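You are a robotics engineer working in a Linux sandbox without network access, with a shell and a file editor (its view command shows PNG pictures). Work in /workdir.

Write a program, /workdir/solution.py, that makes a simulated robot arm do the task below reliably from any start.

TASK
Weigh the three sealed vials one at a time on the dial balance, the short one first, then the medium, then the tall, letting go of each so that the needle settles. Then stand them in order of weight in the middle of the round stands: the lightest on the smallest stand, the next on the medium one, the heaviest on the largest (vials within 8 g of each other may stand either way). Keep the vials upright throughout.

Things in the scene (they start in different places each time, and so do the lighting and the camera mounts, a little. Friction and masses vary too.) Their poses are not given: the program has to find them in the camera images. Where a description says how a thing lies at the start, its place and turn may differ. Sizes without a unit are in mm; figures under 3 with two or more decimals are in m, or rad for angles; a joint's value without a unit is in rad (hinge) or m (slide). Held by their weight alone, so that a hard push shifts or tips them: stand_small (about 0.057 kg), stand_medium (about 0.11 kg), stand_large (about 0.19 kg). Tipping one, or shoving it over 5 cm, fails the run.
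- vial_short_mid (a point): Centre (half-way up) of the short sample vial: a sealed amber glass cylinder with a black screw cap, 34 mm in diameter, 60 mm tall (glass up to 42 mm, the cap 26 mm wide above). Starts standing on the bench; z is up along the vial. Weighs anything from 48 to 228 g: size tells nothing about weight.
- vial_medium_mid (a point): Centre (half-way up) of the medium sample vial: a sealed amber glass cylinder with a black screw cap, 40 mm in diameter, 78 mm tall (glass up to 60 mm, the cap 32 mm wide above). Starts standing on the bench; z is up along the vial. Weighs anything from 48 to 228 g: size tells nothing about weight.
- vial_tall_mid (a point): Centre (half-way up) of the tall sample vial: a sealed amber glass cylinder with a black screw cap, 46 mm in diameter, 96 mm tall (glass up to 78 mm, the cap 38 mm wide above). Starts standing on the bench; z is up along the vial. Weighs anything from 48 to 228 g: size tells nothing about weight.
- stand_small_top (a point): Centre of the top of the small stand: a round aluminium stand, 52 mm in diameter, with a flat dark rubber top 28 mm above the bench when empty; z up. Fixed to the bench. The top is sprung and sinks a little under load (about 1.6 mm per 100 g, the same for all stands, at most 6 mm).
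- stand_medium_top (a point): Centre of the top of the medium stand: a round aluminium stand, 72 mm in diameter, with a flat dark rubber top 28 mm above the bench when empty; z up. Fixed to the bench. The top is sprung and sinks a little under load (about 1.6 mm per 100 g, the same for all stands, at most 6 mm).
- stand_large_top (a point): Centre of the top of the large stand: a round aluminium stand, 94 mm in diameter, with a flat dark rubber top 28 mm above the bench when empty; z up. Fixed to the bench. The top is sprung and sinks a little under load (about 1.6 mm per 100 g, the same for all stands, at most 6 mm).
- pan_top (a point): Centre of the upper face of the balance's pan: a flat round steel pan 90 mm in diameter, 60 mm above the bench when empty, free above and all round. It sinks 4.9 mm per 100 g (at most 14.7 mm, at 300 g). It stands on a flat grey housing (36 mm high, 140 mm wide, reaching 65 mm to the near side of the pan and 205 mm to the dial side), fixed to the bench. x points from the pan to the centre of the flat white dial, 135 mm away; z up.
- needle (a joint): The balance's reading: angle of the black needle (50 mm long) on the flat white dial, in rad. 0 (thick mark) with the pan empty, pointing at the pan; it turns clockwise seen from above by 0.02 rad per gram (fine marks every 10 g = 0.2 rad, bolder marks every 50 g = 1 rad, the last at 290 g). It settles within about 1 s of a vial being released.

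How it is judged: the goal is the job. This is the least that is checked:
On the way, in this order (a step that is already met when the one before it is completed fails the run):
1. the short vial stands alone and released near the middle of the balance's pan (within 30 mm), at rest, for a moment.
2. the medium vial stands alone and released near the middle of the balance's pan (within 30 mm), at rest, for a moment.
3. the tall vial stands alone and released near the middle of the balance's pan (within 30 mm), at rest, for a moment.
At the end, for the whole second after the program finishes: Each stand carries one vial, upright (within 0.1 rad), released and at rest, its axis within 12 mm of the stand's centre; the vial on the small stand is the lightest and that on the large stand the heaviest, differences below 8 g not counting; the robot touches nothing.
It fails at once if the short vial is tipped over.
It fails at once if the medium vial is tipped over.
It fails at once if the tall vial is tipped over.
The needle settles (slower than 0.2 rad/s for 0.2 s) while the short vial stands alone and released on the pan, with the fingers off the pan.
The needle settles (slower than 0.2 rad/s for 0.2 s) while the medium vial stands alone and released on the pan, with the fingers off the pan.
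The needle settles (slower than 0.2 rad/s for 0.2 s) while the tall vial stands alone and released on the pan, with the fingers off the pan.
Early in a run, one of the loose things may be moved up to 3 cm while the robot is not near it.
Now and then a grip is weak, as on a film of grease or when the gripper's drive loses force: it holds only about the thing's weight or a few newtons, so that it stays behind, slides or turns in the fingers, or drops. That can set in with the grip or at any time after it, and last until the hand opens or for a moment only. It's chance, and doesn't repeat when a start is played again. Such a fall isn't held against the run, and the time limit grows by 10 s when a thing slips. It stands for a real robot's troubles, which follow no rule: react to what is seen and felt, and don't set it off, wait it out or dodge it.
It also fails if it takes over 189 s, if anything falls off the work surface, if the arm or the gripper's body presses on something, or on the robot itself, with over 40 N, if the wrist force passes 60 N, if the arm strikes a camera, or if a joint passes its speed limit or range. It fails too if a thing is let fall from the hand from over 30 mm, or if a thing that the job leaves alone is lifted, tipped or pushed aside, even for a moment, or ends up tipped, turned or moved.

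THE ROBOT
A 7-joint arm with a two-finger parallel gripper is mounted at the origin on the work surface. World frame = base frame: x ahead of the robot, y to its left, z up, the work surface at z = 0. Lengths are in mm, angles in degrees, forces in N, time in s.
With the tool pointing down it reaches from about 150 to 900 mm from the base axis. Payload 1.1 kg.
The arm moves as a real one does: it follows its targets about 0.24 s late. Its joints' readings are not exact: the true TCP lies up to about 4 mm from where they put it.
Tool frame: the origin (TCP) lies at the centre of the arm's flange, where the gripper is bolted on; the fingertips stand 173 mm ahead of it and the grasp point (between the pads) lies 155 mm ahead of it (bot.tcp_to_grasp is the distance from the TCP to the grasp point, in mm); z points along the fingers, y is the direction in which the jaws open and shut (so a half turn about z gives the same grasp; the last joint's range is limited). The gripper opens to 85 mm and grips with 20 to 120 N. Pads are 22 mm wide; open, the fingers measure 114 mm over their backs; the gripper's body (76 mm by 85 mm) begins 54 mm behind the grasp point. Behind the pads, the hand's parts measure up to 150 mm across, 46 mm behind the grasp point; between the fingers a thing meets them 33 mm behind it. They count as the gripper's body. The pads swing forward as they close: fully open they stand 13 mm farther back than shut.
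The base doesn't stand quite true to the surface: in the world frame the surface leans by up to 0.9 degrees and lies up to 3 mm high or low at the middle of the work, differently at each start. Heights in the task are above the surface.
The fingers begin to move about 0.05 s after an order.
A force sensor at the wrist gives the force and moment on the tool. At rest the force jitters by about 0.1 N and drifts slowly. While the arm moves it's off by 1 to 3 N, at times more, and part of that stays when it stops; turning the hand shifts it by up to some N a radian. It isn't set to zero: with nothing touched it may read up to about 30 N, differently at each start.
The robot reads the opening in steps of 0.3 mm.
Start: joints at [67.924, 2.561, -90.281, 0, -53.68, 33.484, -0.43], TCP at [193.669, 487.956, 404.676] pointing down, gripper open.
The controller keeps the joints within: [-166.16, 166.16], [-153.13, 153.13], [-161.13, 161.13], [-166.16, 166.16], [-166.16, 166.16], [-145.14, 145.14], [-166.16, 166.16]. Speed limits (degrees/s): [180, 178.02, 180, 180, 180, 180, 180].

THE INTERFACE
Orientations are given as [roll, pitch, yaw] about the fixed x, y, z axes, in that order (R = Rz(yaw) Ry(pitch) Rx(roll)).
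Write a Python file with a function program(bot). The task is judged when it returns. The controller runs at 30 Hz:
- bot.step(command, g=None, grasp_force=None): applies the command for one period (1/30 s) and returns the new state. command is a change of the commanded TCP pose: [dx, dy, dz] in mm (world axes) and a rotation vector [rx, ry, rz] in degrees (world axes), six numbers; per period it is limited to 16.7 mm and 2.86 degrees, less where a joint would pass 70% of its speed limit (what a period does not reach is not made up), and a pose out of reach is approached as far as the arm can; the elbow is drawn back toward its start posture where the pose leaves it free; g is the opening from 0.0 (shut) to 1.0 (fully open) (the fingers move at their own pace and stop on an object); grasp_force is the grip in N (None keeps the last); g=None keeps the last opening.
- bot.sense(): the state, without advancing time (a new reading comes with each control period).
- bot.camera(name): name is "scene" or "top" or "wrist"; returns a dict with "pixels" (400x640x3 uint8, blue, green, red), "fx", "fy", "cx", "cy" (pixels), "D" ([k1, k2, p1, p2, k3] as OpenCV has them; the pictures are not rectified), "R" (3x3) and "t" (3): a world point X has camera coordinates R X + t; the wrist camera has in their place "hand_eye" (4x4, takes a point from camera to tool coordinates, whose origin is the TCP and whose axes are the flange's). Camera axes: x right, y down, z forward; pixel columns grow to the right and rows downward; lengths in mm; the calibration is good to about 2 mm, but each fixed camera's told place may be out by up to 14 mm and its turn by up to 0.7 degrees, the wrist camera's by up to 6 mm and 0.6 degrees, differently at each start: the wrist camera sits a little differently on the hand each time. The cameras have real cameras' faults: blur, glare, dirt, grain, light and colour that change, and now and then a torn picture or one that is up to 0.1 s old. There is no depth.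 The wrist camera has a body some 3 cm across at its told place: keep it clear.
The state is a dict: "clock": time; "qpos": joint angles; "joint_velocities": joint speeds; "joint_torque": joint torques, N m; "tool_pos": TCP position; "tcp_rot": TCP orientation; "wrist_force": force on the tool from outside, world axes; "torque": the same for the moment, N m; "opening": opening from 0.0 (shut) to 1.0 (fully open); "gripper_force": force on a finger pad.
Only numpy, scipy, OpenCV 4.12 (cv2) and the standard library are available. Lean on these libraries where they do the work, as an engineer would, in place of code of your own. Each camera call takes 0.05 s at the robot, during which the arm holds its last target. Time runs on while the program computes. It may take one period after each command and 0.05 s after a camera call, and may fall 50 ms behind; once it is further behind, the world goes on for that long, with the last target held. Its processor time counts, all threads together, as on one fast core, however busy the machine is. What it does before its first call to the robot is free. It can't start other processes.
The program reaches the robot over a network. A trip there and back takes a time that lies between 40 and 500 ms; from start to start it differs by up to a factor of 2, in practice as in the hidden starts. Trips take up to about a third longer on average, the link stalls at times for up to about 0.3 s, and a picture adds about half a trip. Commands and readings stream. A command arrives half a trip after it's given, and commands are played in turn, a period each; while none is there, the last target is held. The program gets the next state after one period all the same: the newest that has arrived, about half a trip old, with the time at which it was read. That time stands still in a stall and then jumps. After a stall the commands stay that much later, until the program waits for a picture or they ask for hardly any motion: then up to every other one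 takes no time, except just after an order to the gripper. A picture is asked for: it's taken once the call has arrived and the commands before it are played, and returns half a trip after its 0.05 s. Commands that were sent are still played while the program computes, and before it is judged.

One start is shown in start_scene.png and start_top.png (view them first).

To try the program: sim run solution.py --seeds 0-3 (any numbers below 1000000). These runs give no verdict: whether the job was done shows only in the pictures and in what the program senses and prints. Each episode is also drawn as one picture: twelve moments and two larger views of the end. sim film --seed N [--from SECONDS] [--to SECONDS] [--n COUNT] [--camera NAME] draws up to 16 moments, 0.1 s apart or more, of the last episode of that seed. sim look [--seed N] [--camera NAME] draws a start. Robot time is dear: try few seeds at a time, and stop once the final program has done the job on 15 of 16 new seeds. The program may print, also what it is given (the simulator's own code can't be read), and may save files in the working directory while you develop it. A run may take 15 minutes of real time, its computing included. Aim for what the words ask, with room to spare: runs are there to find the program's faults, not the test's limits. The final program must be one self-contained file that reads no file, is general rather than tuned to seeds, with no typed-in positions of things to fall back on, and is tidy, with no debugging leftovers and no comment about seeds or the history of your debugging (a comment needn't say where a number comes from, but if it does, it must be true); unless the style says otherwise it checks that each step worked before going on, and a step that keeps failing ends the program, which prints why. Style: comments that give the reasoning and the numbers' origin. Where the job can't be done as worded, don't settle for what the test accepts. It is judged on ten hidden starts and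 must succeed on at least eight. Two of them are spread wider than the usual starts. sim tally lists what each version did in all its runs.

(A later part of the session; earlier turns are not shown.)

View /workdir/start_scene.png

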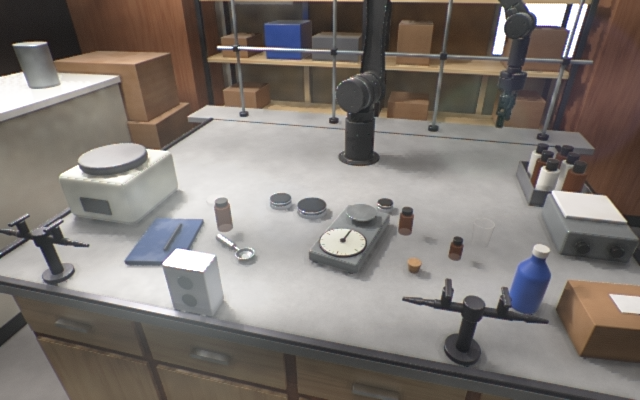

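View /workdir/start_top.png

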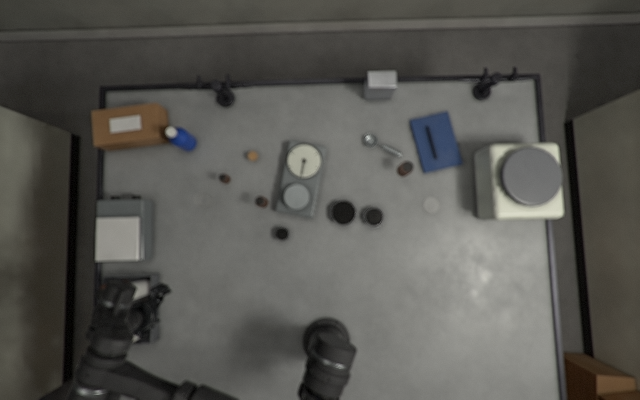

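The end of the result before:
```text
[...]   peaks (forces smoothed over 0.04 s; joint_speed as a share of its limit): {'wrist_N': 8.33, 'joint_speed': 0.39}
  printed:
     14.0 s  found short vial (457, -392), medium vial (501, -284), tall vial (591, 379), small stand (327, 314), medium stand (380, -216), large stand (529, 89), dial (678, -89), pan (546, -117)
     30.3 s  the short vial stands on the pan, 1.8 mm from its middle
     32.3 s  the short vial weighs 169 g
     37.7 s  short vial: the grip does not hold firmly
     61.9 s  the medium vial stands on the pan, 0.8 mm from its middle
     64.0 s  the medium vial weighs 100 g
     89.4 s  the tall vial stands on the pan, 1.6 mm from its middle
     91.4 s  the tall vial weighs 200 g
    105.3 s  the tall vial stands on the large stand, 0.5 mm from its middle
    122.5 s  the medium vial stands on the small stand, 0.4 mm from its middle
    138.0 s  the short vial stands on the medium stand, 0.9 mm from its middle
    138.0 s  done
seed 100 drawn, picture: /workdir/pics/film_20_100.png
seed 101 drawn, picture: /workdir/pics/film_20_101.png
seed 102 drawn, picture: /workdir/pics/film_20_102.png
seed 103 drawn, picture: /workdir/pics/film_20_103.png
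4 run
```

```bash
cd /workdir; sim run solution.py --seeds 104-107; cat > ends.py <<'E'
import cv2,numpy as np,glob,sys,os
R=[]
for s in sys.argv[1:]:
    f=max(glob.glob(f'pics/film_*_{s}.png'),key=os.path.getmtime); im=cv2.imread(f)
    a=cv2.resize(im[520:640,20:280],(400,185),interpolation=cv2.INTER_CUBIC)
    a=cv2.resize(im[70:190,20:280],(400,185),interpolation=cv2.INTER_CUBIC); b=cv2.resize(im[520:640,920:1180],(400,185),interpolation=cv2.INTER_CUBIC)
    c=cv2.resize(im[675:,:600],(247,185)); d=cv2.resize(im[760:1000,640:1160],(400,185))
    r=np.hstack([a,b,c,d]); cv2.putText(r,s,(3,15),0,.6,(0,255,255),2); R.append(r)
cv2.imwrite('z.png',np.vstack(R))
E
python3 ends.py 100 101 102 103 104 105 106 107
```

View /workdir/z.png

```text
seed 104: ran (150.61 s, 3.48 s of it while the program computed)
  peaks (forces smoothed over 0.04 s; joint_speed as a share of its limit): {'wrist_N': 10.25, 'joint_speed': 0.45}
  printed:
     14.0 s  found short vial (395, -418), medium vial (588, -158), tall vial (466, -81), small stand (380, 221), medium stand (385, 407), large stand (626, 341), dial (723, 6), pan (592, 36)
     25.9 s  short vial: the grip does not hold firmly
     39.6 s  the short vial stands on the pan, 2.8 mm from its middle
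     41.9 s  the short vial weighs 203 g
     68.3 s  the medium vial stands on the pan, 1.3 mm from its middle
     70.6 s  the medium vial weighs 69 g
     94.2 s  the tall vial stands on the pan, 1.9 mm from its middle
     96.4 s  the tall vial weighs 58 g
    111.7 s  the tall vial stands on the small stand, 0.5 mm from its middle
    129.6 s  the medium vial stands on the medium stand, 1.8 mm from its middle
    149.2 s  the short vial stands on the large stand, 0.4 mm from its middle
    149.2 s  done
seed 105: ran (139.57 s, 2.62 s of it while the program computed)
  peaks (forces smoothed over 0.04 s; joint_speed as a share of its limit): {'wrist_N': 8.79, 'joint_speed': 0.44}
  printed:
     14.7 s  found short vial (450, 321), medium vial (436, -383), tall vial (410, 135), small stand (491, -181), medium stand (614, 130), large stand (422, -279), dial (674, -43), pan (539, -43)
     31.4 s  the short vial stands on the pan, 1.9 mm from its middle
     33.6 s  the short vial weighs 167 g
     60.3 s  the medium vial stands on the pan, 1.6 mm from its middle
     62.4 s  the medium vial weighs 88 g
     87.6 s  the tall vial stands on the pan, 0.3 mm from its middle
     89.8 s  the tall vial weighs 95 g
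    104.2 s  the tall vial stands on the medium stand, 1.5 mm from its middle
    120.6 s  the medium vial stands on the small stand, 0.7 mm from its middle
    138.2 s  the short vial stands on the large stand, 1.2 mm from its middle
    138.2 s  done
seed 106: ran (135.34 s, 2.14 s of it while the program computed)
  peaks (forces smoothed over 0.04 s; joint_speed as a share of its limit): {'wrist_N': 10.36, 'joint_speed': 0.32}
  printed:
     14.8 s  found short vial (420, -385), medium vial (543, 272), tall vial (579, -358), small stand (550, 58), medium stand (366, 307), large stand (520, -226), dial (671, -79), pan (536, -75)
     30.4 s  the short vial stands on the pan, 2.9 mm from its middle
     32.4 s  the short vial weighs 211 g
     58.4 s  the medium vial stands on the pan, 0.8 mm from its middle
     60.6 s  the medium vial weighs 97 g
     85.8 s  the tall vial stands on the pan, 0.3 mm from its middle
     87.9 s  the tall vial weighs 146 g
    103.9 s  the tall vial stands on the medium stand, 1.6 mm from its middle
    118.8 s  the medium vial stands on the small stand, 0.6 mm from its middle
    134.0 s  the short vial stands on the large stand, 1.5 mm from its middle
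    134.0 s  done
seed 107: ran (147.13 s, 3.42 s of it while the program computed)
  peaks (forces smoothed over 0.04 s; joint_speed as a share of its limit): {'wrist_N': 9.07, 'joint_speed': 0.33}
  printed:
     14.8 s  found short vial (401, -198), medium vial (557, 338), tall vial (327, 387), small stand (425, 255), medium stand (559, -245), large stand (369, -317), dial (721, 106), pan (588, 86)
     30.7 s  the short vial stands on the pan, 2.0 mm from its middle
     32.7 s  the short vial weighs 127 g
     58.0 s  the medium vial stands on the pan, 0.6 mm from its middle
     60.1 s  the medium vial weighs 82 g
     83.7 s  the tall vial stands on the pan, 0.7 mm from its middle
     85.8 s  the tall vial weighs 74 g
     95.3 s  tall vial: the grip does not hold firmly
    100.2 s  the grip on the tall vial is failing; putting it back
    101.0 s  the tall vial has shifted in the fingers; allowing for it
    114.2 s  the tall vial stands on the small stand, 2.0 mm from its middle
    131.8 s  the medium vial stands on the medium stand, 1.3 mm from its middle
    145.8 s  the short vial stands on the large stand, 1.3 mm from its middle
    145.8 s  done
seed 104 drawn, picture: /workdir/pics/film_24_104.png
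seed 105 drawn, picture: /workdir/pics/film_24_105.png
seed 106 drawn, picture: /workdir/pics/film_24_106.png
seed 107 drawn, picture: /workdir/pics/film_24_107.png
4 run
```

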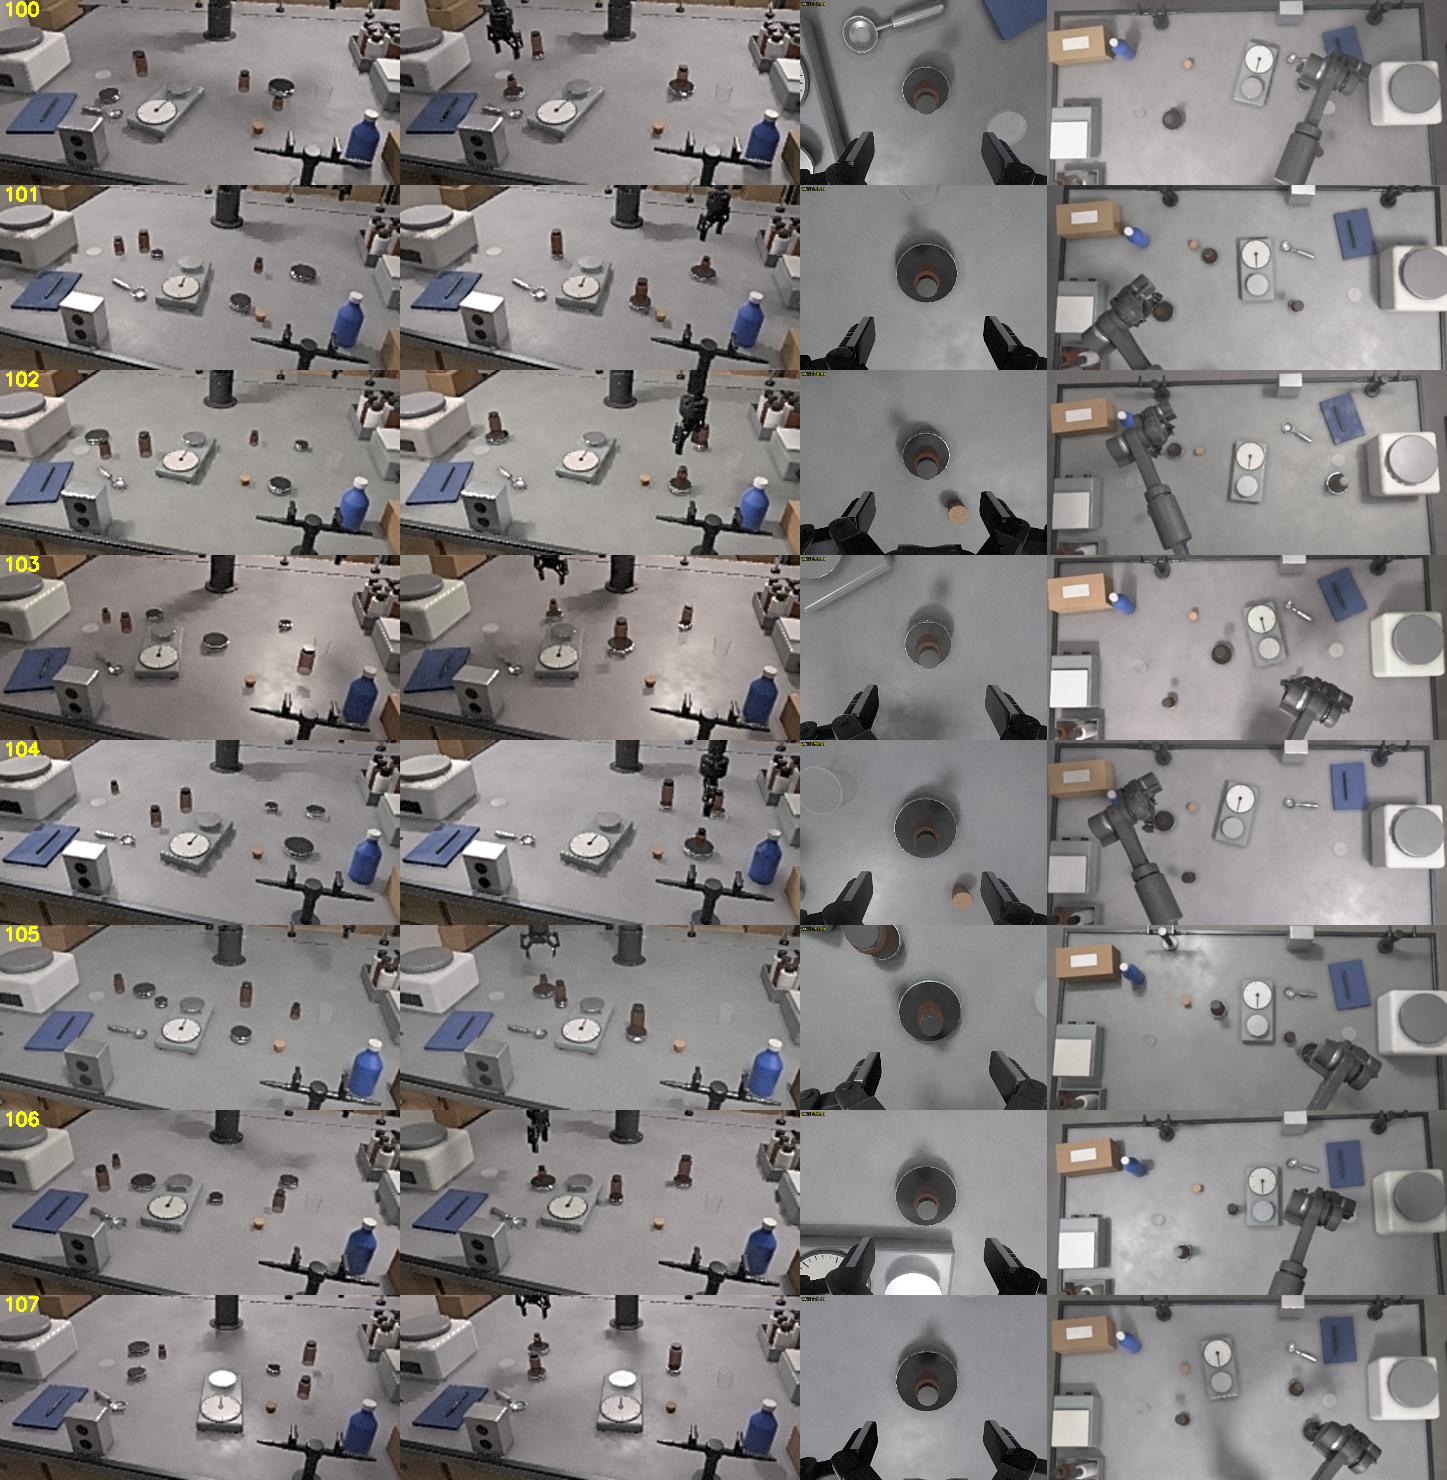

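```bash
cd /workdir; sim run solution.py --seeds 108-111; sim run solution.py --seeds 112-115; python3 ends.py 108 109 110 111 112 113 114 115
```

View /workdir/z.png

```text
seed 108: ran (133.31 s, 1.51 s of it while the program computed)
  peaks (forces smoothed over 0.04 s; joint_speed as a share of its limit): {'wrist_N': 9.54, 'joint_speed': 0.28}
  printed:
     13.5 s  found short vial (483, -406), medium vial (452, -281), tall vial (424, 85), small stand (368, 226), medium stand (586, 268), large stand (527, -222), dial (699, -46), pan (565, -33)
     29.1 s  the short vial stands on the pan, 3.1 mm from its middle
     31.1 s  the short vial weighs 217 g
     55.1 s  the medium vial stands on the pan, 0.9 mm from its middle
     57.1 s  the medium vial weighs 112 g
     81.0 s  the tall vial stands on the pan, 1.6 mm from its middle
     83.1 s  the tall vial weighs 68 g
     98.2 s  the tall vial stands on the small stand, 0.1 mm from its middle
    115.4 s  the medium vial stands on the medium stand, 0.6 mm from its middle
    132.0 s  the short vial stands on the large stand, 2.4 mm from its middle
    132.0 s  done
seed 109: ran (136.42 s, 1.29 s of it while the program computed)
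  peaks (forces smoothed over 0.04 s; joint_speed as a share of its limit): {'wrist_N': 10.9, 'joint_speed': 0.52}
  printed:
     14.2 s  found short vial (501, 211), medium vial (283, -321), tall vial (609, -220), small stand (523, -110), medium stand (621, 328), large stand (456, 451), dial (667, 77), pan (533, 91)
     28.7 s  the short vial stands on the pan, 3.5 mm from its middle
     30.8 s  the short vial weighs 221 g
     56.5 s  the medium vial stands on the pan, 0.4 mm from its middle
     58.7 s  the medium vial weighs 103 g
     84.3 s  the tall vial stands on the pan, 0.5 mm from its middle
     86.4 s  the tall vial weighs 53 g
    100.6 s  the tall vial stands on the small stand, 1.3 mm from its middle
    119.4 s  the medium vial stands on the medium stand, 2.2 mm from its middle
    131.0 s  the short vial has shifted in the fingers; allowing for it
    135.1 s  the short vial stands on the large stand, 2.1 mm from its middle
    135.1 s  done
seed 110: ran (143.82 s, 2.56 s of it while the program computed)
  peaks (forces smoothed over 0.04 s; joint_speed as a share of its limit): {'wrist_N': 8.77, 'joint_speed': 0.59}
  printed:
     14.6 s  found short vial (515, 222), medium vial (646, -202), tall vial (523, 363), small stand (440, -215), medium stand (367, -247), large stand (408, 421), dial (695, 36), pan (560, 36)
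     30.2 s  the short vial stands on the pan, 1.0 mm from its middle
     32.5 s  the short vial weighs 148 g
     57.8 s  the medium vial stands on the pan, 2.0 mm from its middle
     60.0 s  the medium vial weighs 205 g
     86.1 s  the tall vial stands on the pan, 0.4 mm from its middle
     88.3 s  the tall vial weighs 99 g
    104.0 s  the tall vial stands on the small stand, 1.3 mm from its middle
    123.4 s  the medium vial stands on the large stand, 1.0 mm from its middle
    142.5 s  the short vial stands on the medium stand, 2.0 mm from its middle
    142.5 s  done
seed 111: ran (136.38 s, 1.87 s of it while the program computed)
  peaks (forces smoothed over 0.04 s; joint_speed as a share of its limit): {'wrist_N': 8.83, 'joint_speed': 0.48}
  printed:
     13.6 s  found short vial (583, -173), medium vial (427, 246), tall vial (484, 114), small stand (594, 282), medium stand (483, -169), large stand (492, -406), dial (605, -13), pan (471, -25)
     29.4 s  the short vial stands on the pan, 1.3 mm from its middle
     31.4 s  the short vial weighs 116 g
     56.5 s  the medium vial stands on the pan, 0.8 mm from its middle
     58.5 s  the medium vial weighs 134 g
     83.0 s  the tall vial stands on the pan, 2.0 mm from its middle
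     85.3 s  the tall vial weighs 188 g
    101.4 s  the tall vial stands on the large stand, 1.1 mm from its middle
    117.5 s  the medium vial stands on the medium stand, 0.9 mm from its middle
    135.0 s  the short vial stands on the small stand, 2.7 mm from its middle
    135.0 s  done
seed 108 drawn, picture: /workdir/pics/film_28_108.png
seed 109 drawn, picture: /workdir/pics/film_28_109.png
seed 110 drawn, picture: /workdir/pics/film_28_110.png
seed 111 drawn, picture: /workdir/pics/film_28_111.png
4 run
seed 112: ran (141.98 s, 1.68 s of it while the program computed)
  peaks (forces smoothed over 0.04 s; joint_speed as a share of its limit): {'wrist_N': 9.83, 'joint_speed': 0.4}
  printed:
     13.9 s  found short vial (445, 291), medium vial (567, 255), tall vial (449, -193), small stand (461, 183), medium stand (538, -398), large stand (452, -360), dial (698, -95), pan (570, -56)
     29.7 s  the short vial stands on the pan, 2.5 mm from its middle
     31.9 s  the short vial weighs 191 g
     35.1 s  the grip on the short vial feels weak; gripping again
     36.4 s  the grip on the short vial feels weak; gripping again
     50.8 s  the grip on the medium vial feels weak; gripping again
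     60.5 s  the medium vial stands on the pan, 1.3 mm from its middle
     62.6 s  the medium vial weighs 78 g
     87.6 s  the tall vial stands on the pan, 1.5 mm from its middle
     89.8 s  the tall vial weighs 206 g
    105.4 s  the tall vial stands on the large stand, 0.5 mm from its middle
    121.0 s  the medium vial stands on the small stand, 1.1 mm from its middle
    140.6 s  the short vial stands on the medium stand, 1.2 mm from its middle
    140.6 s  done
seed 113: ran (134.96 s, 1.37 s of it while the program computed)
  peaks (forces smoothed over 0.04 s; joint_speed as a share of its limit): {'wrist_N': 11.5, 'joint_speed': 0.39}
  printed:
     13.6 s  found short vial (380, 207), medium vial (415, -308), tall vial (561, -346), small stand (501, -177), medium stand (549, 338), large stand (523, 204), dial (603, 31), pan (469, 22)
     27.9 s  the short vial stands on the pan, 2.6 mm from its middle
     29.9 s  the short vial weighs 224 g
     55.0 s  the medium vial stands on the pan, 1.6 mm from its middle
     57.1 s  the medium vial weighs 222 g
     81.5 s  the tall vial stands on the pan, 0.7 mm from its middle
     83.6 s  the tall vial weighs 109 g
     90.6 s  the grip on the tall vial feels weak; gripping again
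    100.0 s  the tall vial stands on the small stand, 1.2 mm from its middle
    119.2 s  the medium vial stands on the medium stand, 0.8 mm from its middle
    133.6 s  the short vial stands on the large stand, 1.3 mm from its middle
    133.6 s  done
seed 114: ran (145.59 s, 2.33 s of it while the program computed)
  peaks (forces smoothed over 0.04 s; joint_speed as a share of its limit): {'wrist_N': 21.26, 'joint_speed': 0.36}
  printed:
     13.3 s  found short vial (511, 190), medium vial (443, 168), tall vial (329, 401), small stand (421, -201), medium stand (484, -92), large stand (458, -284), dial (735, 44), pan (601, 28)
     24.1 s  short vial: the grip does not hold firmly
     36.9 s  the short vial stands on the pan, 3.6 mm from its middle
     39.0 s  the short vial weighs 224 g
     62.5 s  the medium vial stands on the pan, 1.4 mm from its middle
     64.6 s  the medium vial weighs 52 g
     94.0 s  the tall vial stands on the pan, 1.5 mm from its middle
     96.1 s  the tall vial weighs 48 g
    111.2 s  the tall vial stands on the small stand, 0.5 mm from its middle
    126.2 s  the medium vial stands on the medium stand, 0.7 mm from its middle
    144.2 s  the short vial stands on the large stand, 1.4 mm from its middle
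    144.2 s  done
seed 115: ran (133.13 s, 1.96 s of it while the program computed)
  peaks (forces smoothed over 0.04 s; joint_speed as a share of its limit): {'wrist_N': 8.97, 'joint_speed': 0.31}
  printed:
     13.2 s  found short vial (661, -246), medium vial (426, 141), tall vial (355, -321), small stand (573, 130), medium stand (418, -254), large stand (388, 426), dial (715, -51), pan (583, -76)
     28.4 s  the short vial stands on the pan, 1.5 mm from its middle
     30.5 s  the short vial weighs 113 g
     54.0 s  the medium vial stands on the pan, 0.5 mm from its middle
     56.0 s  the medium vial weighs 119 g
     80.0 s  the tall vial stands on the pan, 1.7 mm from its middle
     82.0 s  the tall vial weighs 172 g
     98.9 s  the tall vial stands on the large stand, 1.5 mm from its middle
    115.5 s  the medium vial stands on the medium stand, 0.8 mm from its middle
    131.8 s  the short vial stands on the small stand, 2.9 mm from its middle
    131.8 s  done
seed 112 drawn, picture: /workdir/pics/film_32_112.png
seed 113 drawn, picture: /workdir/pics/film_32_113.png
seed 114 drawn, picture: /workdir/pics/film_32_114.png
seed 115 drawn, picture: /workdir/pics/film_32_115.png
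4 run
```

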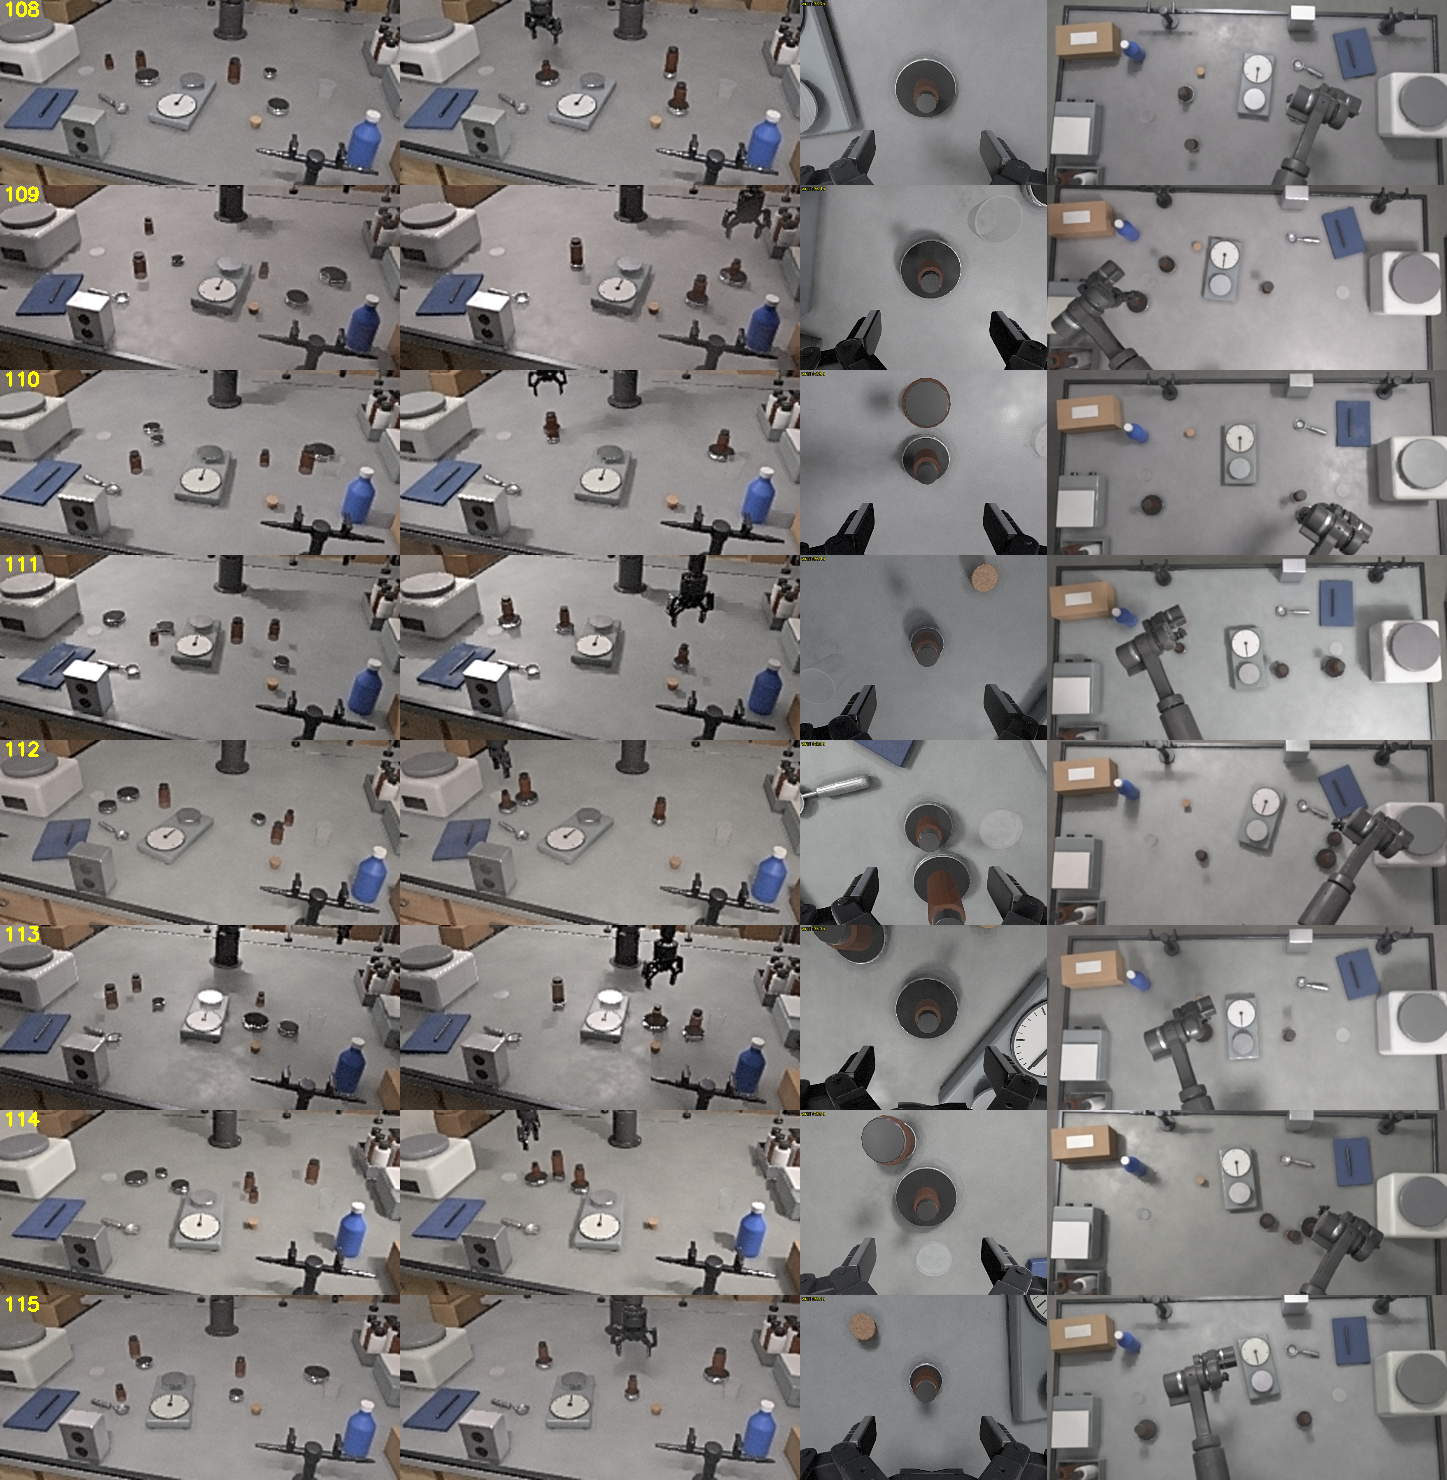

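```bash
cd /workdir; sim tally; mkdir -p dev && mv t*.py p1.py p2.py p3.py per.py pk.py probe.py wrap.py exp*.py dev.py dev2.py mos.py ends.py m?.png z.png data dev/; rm -rf __pycache__; ls; grep -n -i -E 'seed|debug|open\(|pickle' solution.py; wc -l solution.py
```

```text
version 1, probe.py: 1 runs, on seeds 1; peak wrist force 0 N, highest fall 0 mm, largest shift of a thing to be left alone 0 mm
version 2, probe.py: 4 runs, on seeds 1-4; peak wrist force 1 N, highest fall 0 mm, largest shift of a thing to be left alone 0 mm
version 3, dev.py: 2 runs, on seeds 5-6; peak wrist force 27 N, highest fall 0 mm, largest shift of a thing to be left alone 0 mm
version 4, dev.py: 4 runs, on seeds 7-10; peak wrist force 10 N, highest fall 1 mm, largest shift of a thing to be left alone 0 mm
version 5, dev2.py: 1 runs, on seeds 11; peak wrist force 31 N, highest fall 1 mm, largest shift of a thing to be left alone 0 mm
version 6, dev.py: 4 runs, on seeds 12-15; peak wrist force 12 N, highest fall 1 mm, largest shift of a thing to be left alone 0 mm
version 7, solution.py as it stands: 16 runs, on seeds 100-115; peak wrist force 21 N, highest fall 2 mm, largest shift of a thing to be left alone 0 mm
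dev
pics
solution.py
start_scene.png
start_top.png
1041 solution.py
```

```bash
cd /workdir; grep -E '^\s*(def|class) ' solution.py | sed 's/(.*//' | sort | uniq -d; grep -E '^[A-Z_, ]+ =' solution.py | cut -d= -f1 | tr ',' '\n' | while read n; do [ $(grep -c -w "$n" solution.py) -lt 2 ] && echo unused $n; done; true
```

```text
    def __init__
```

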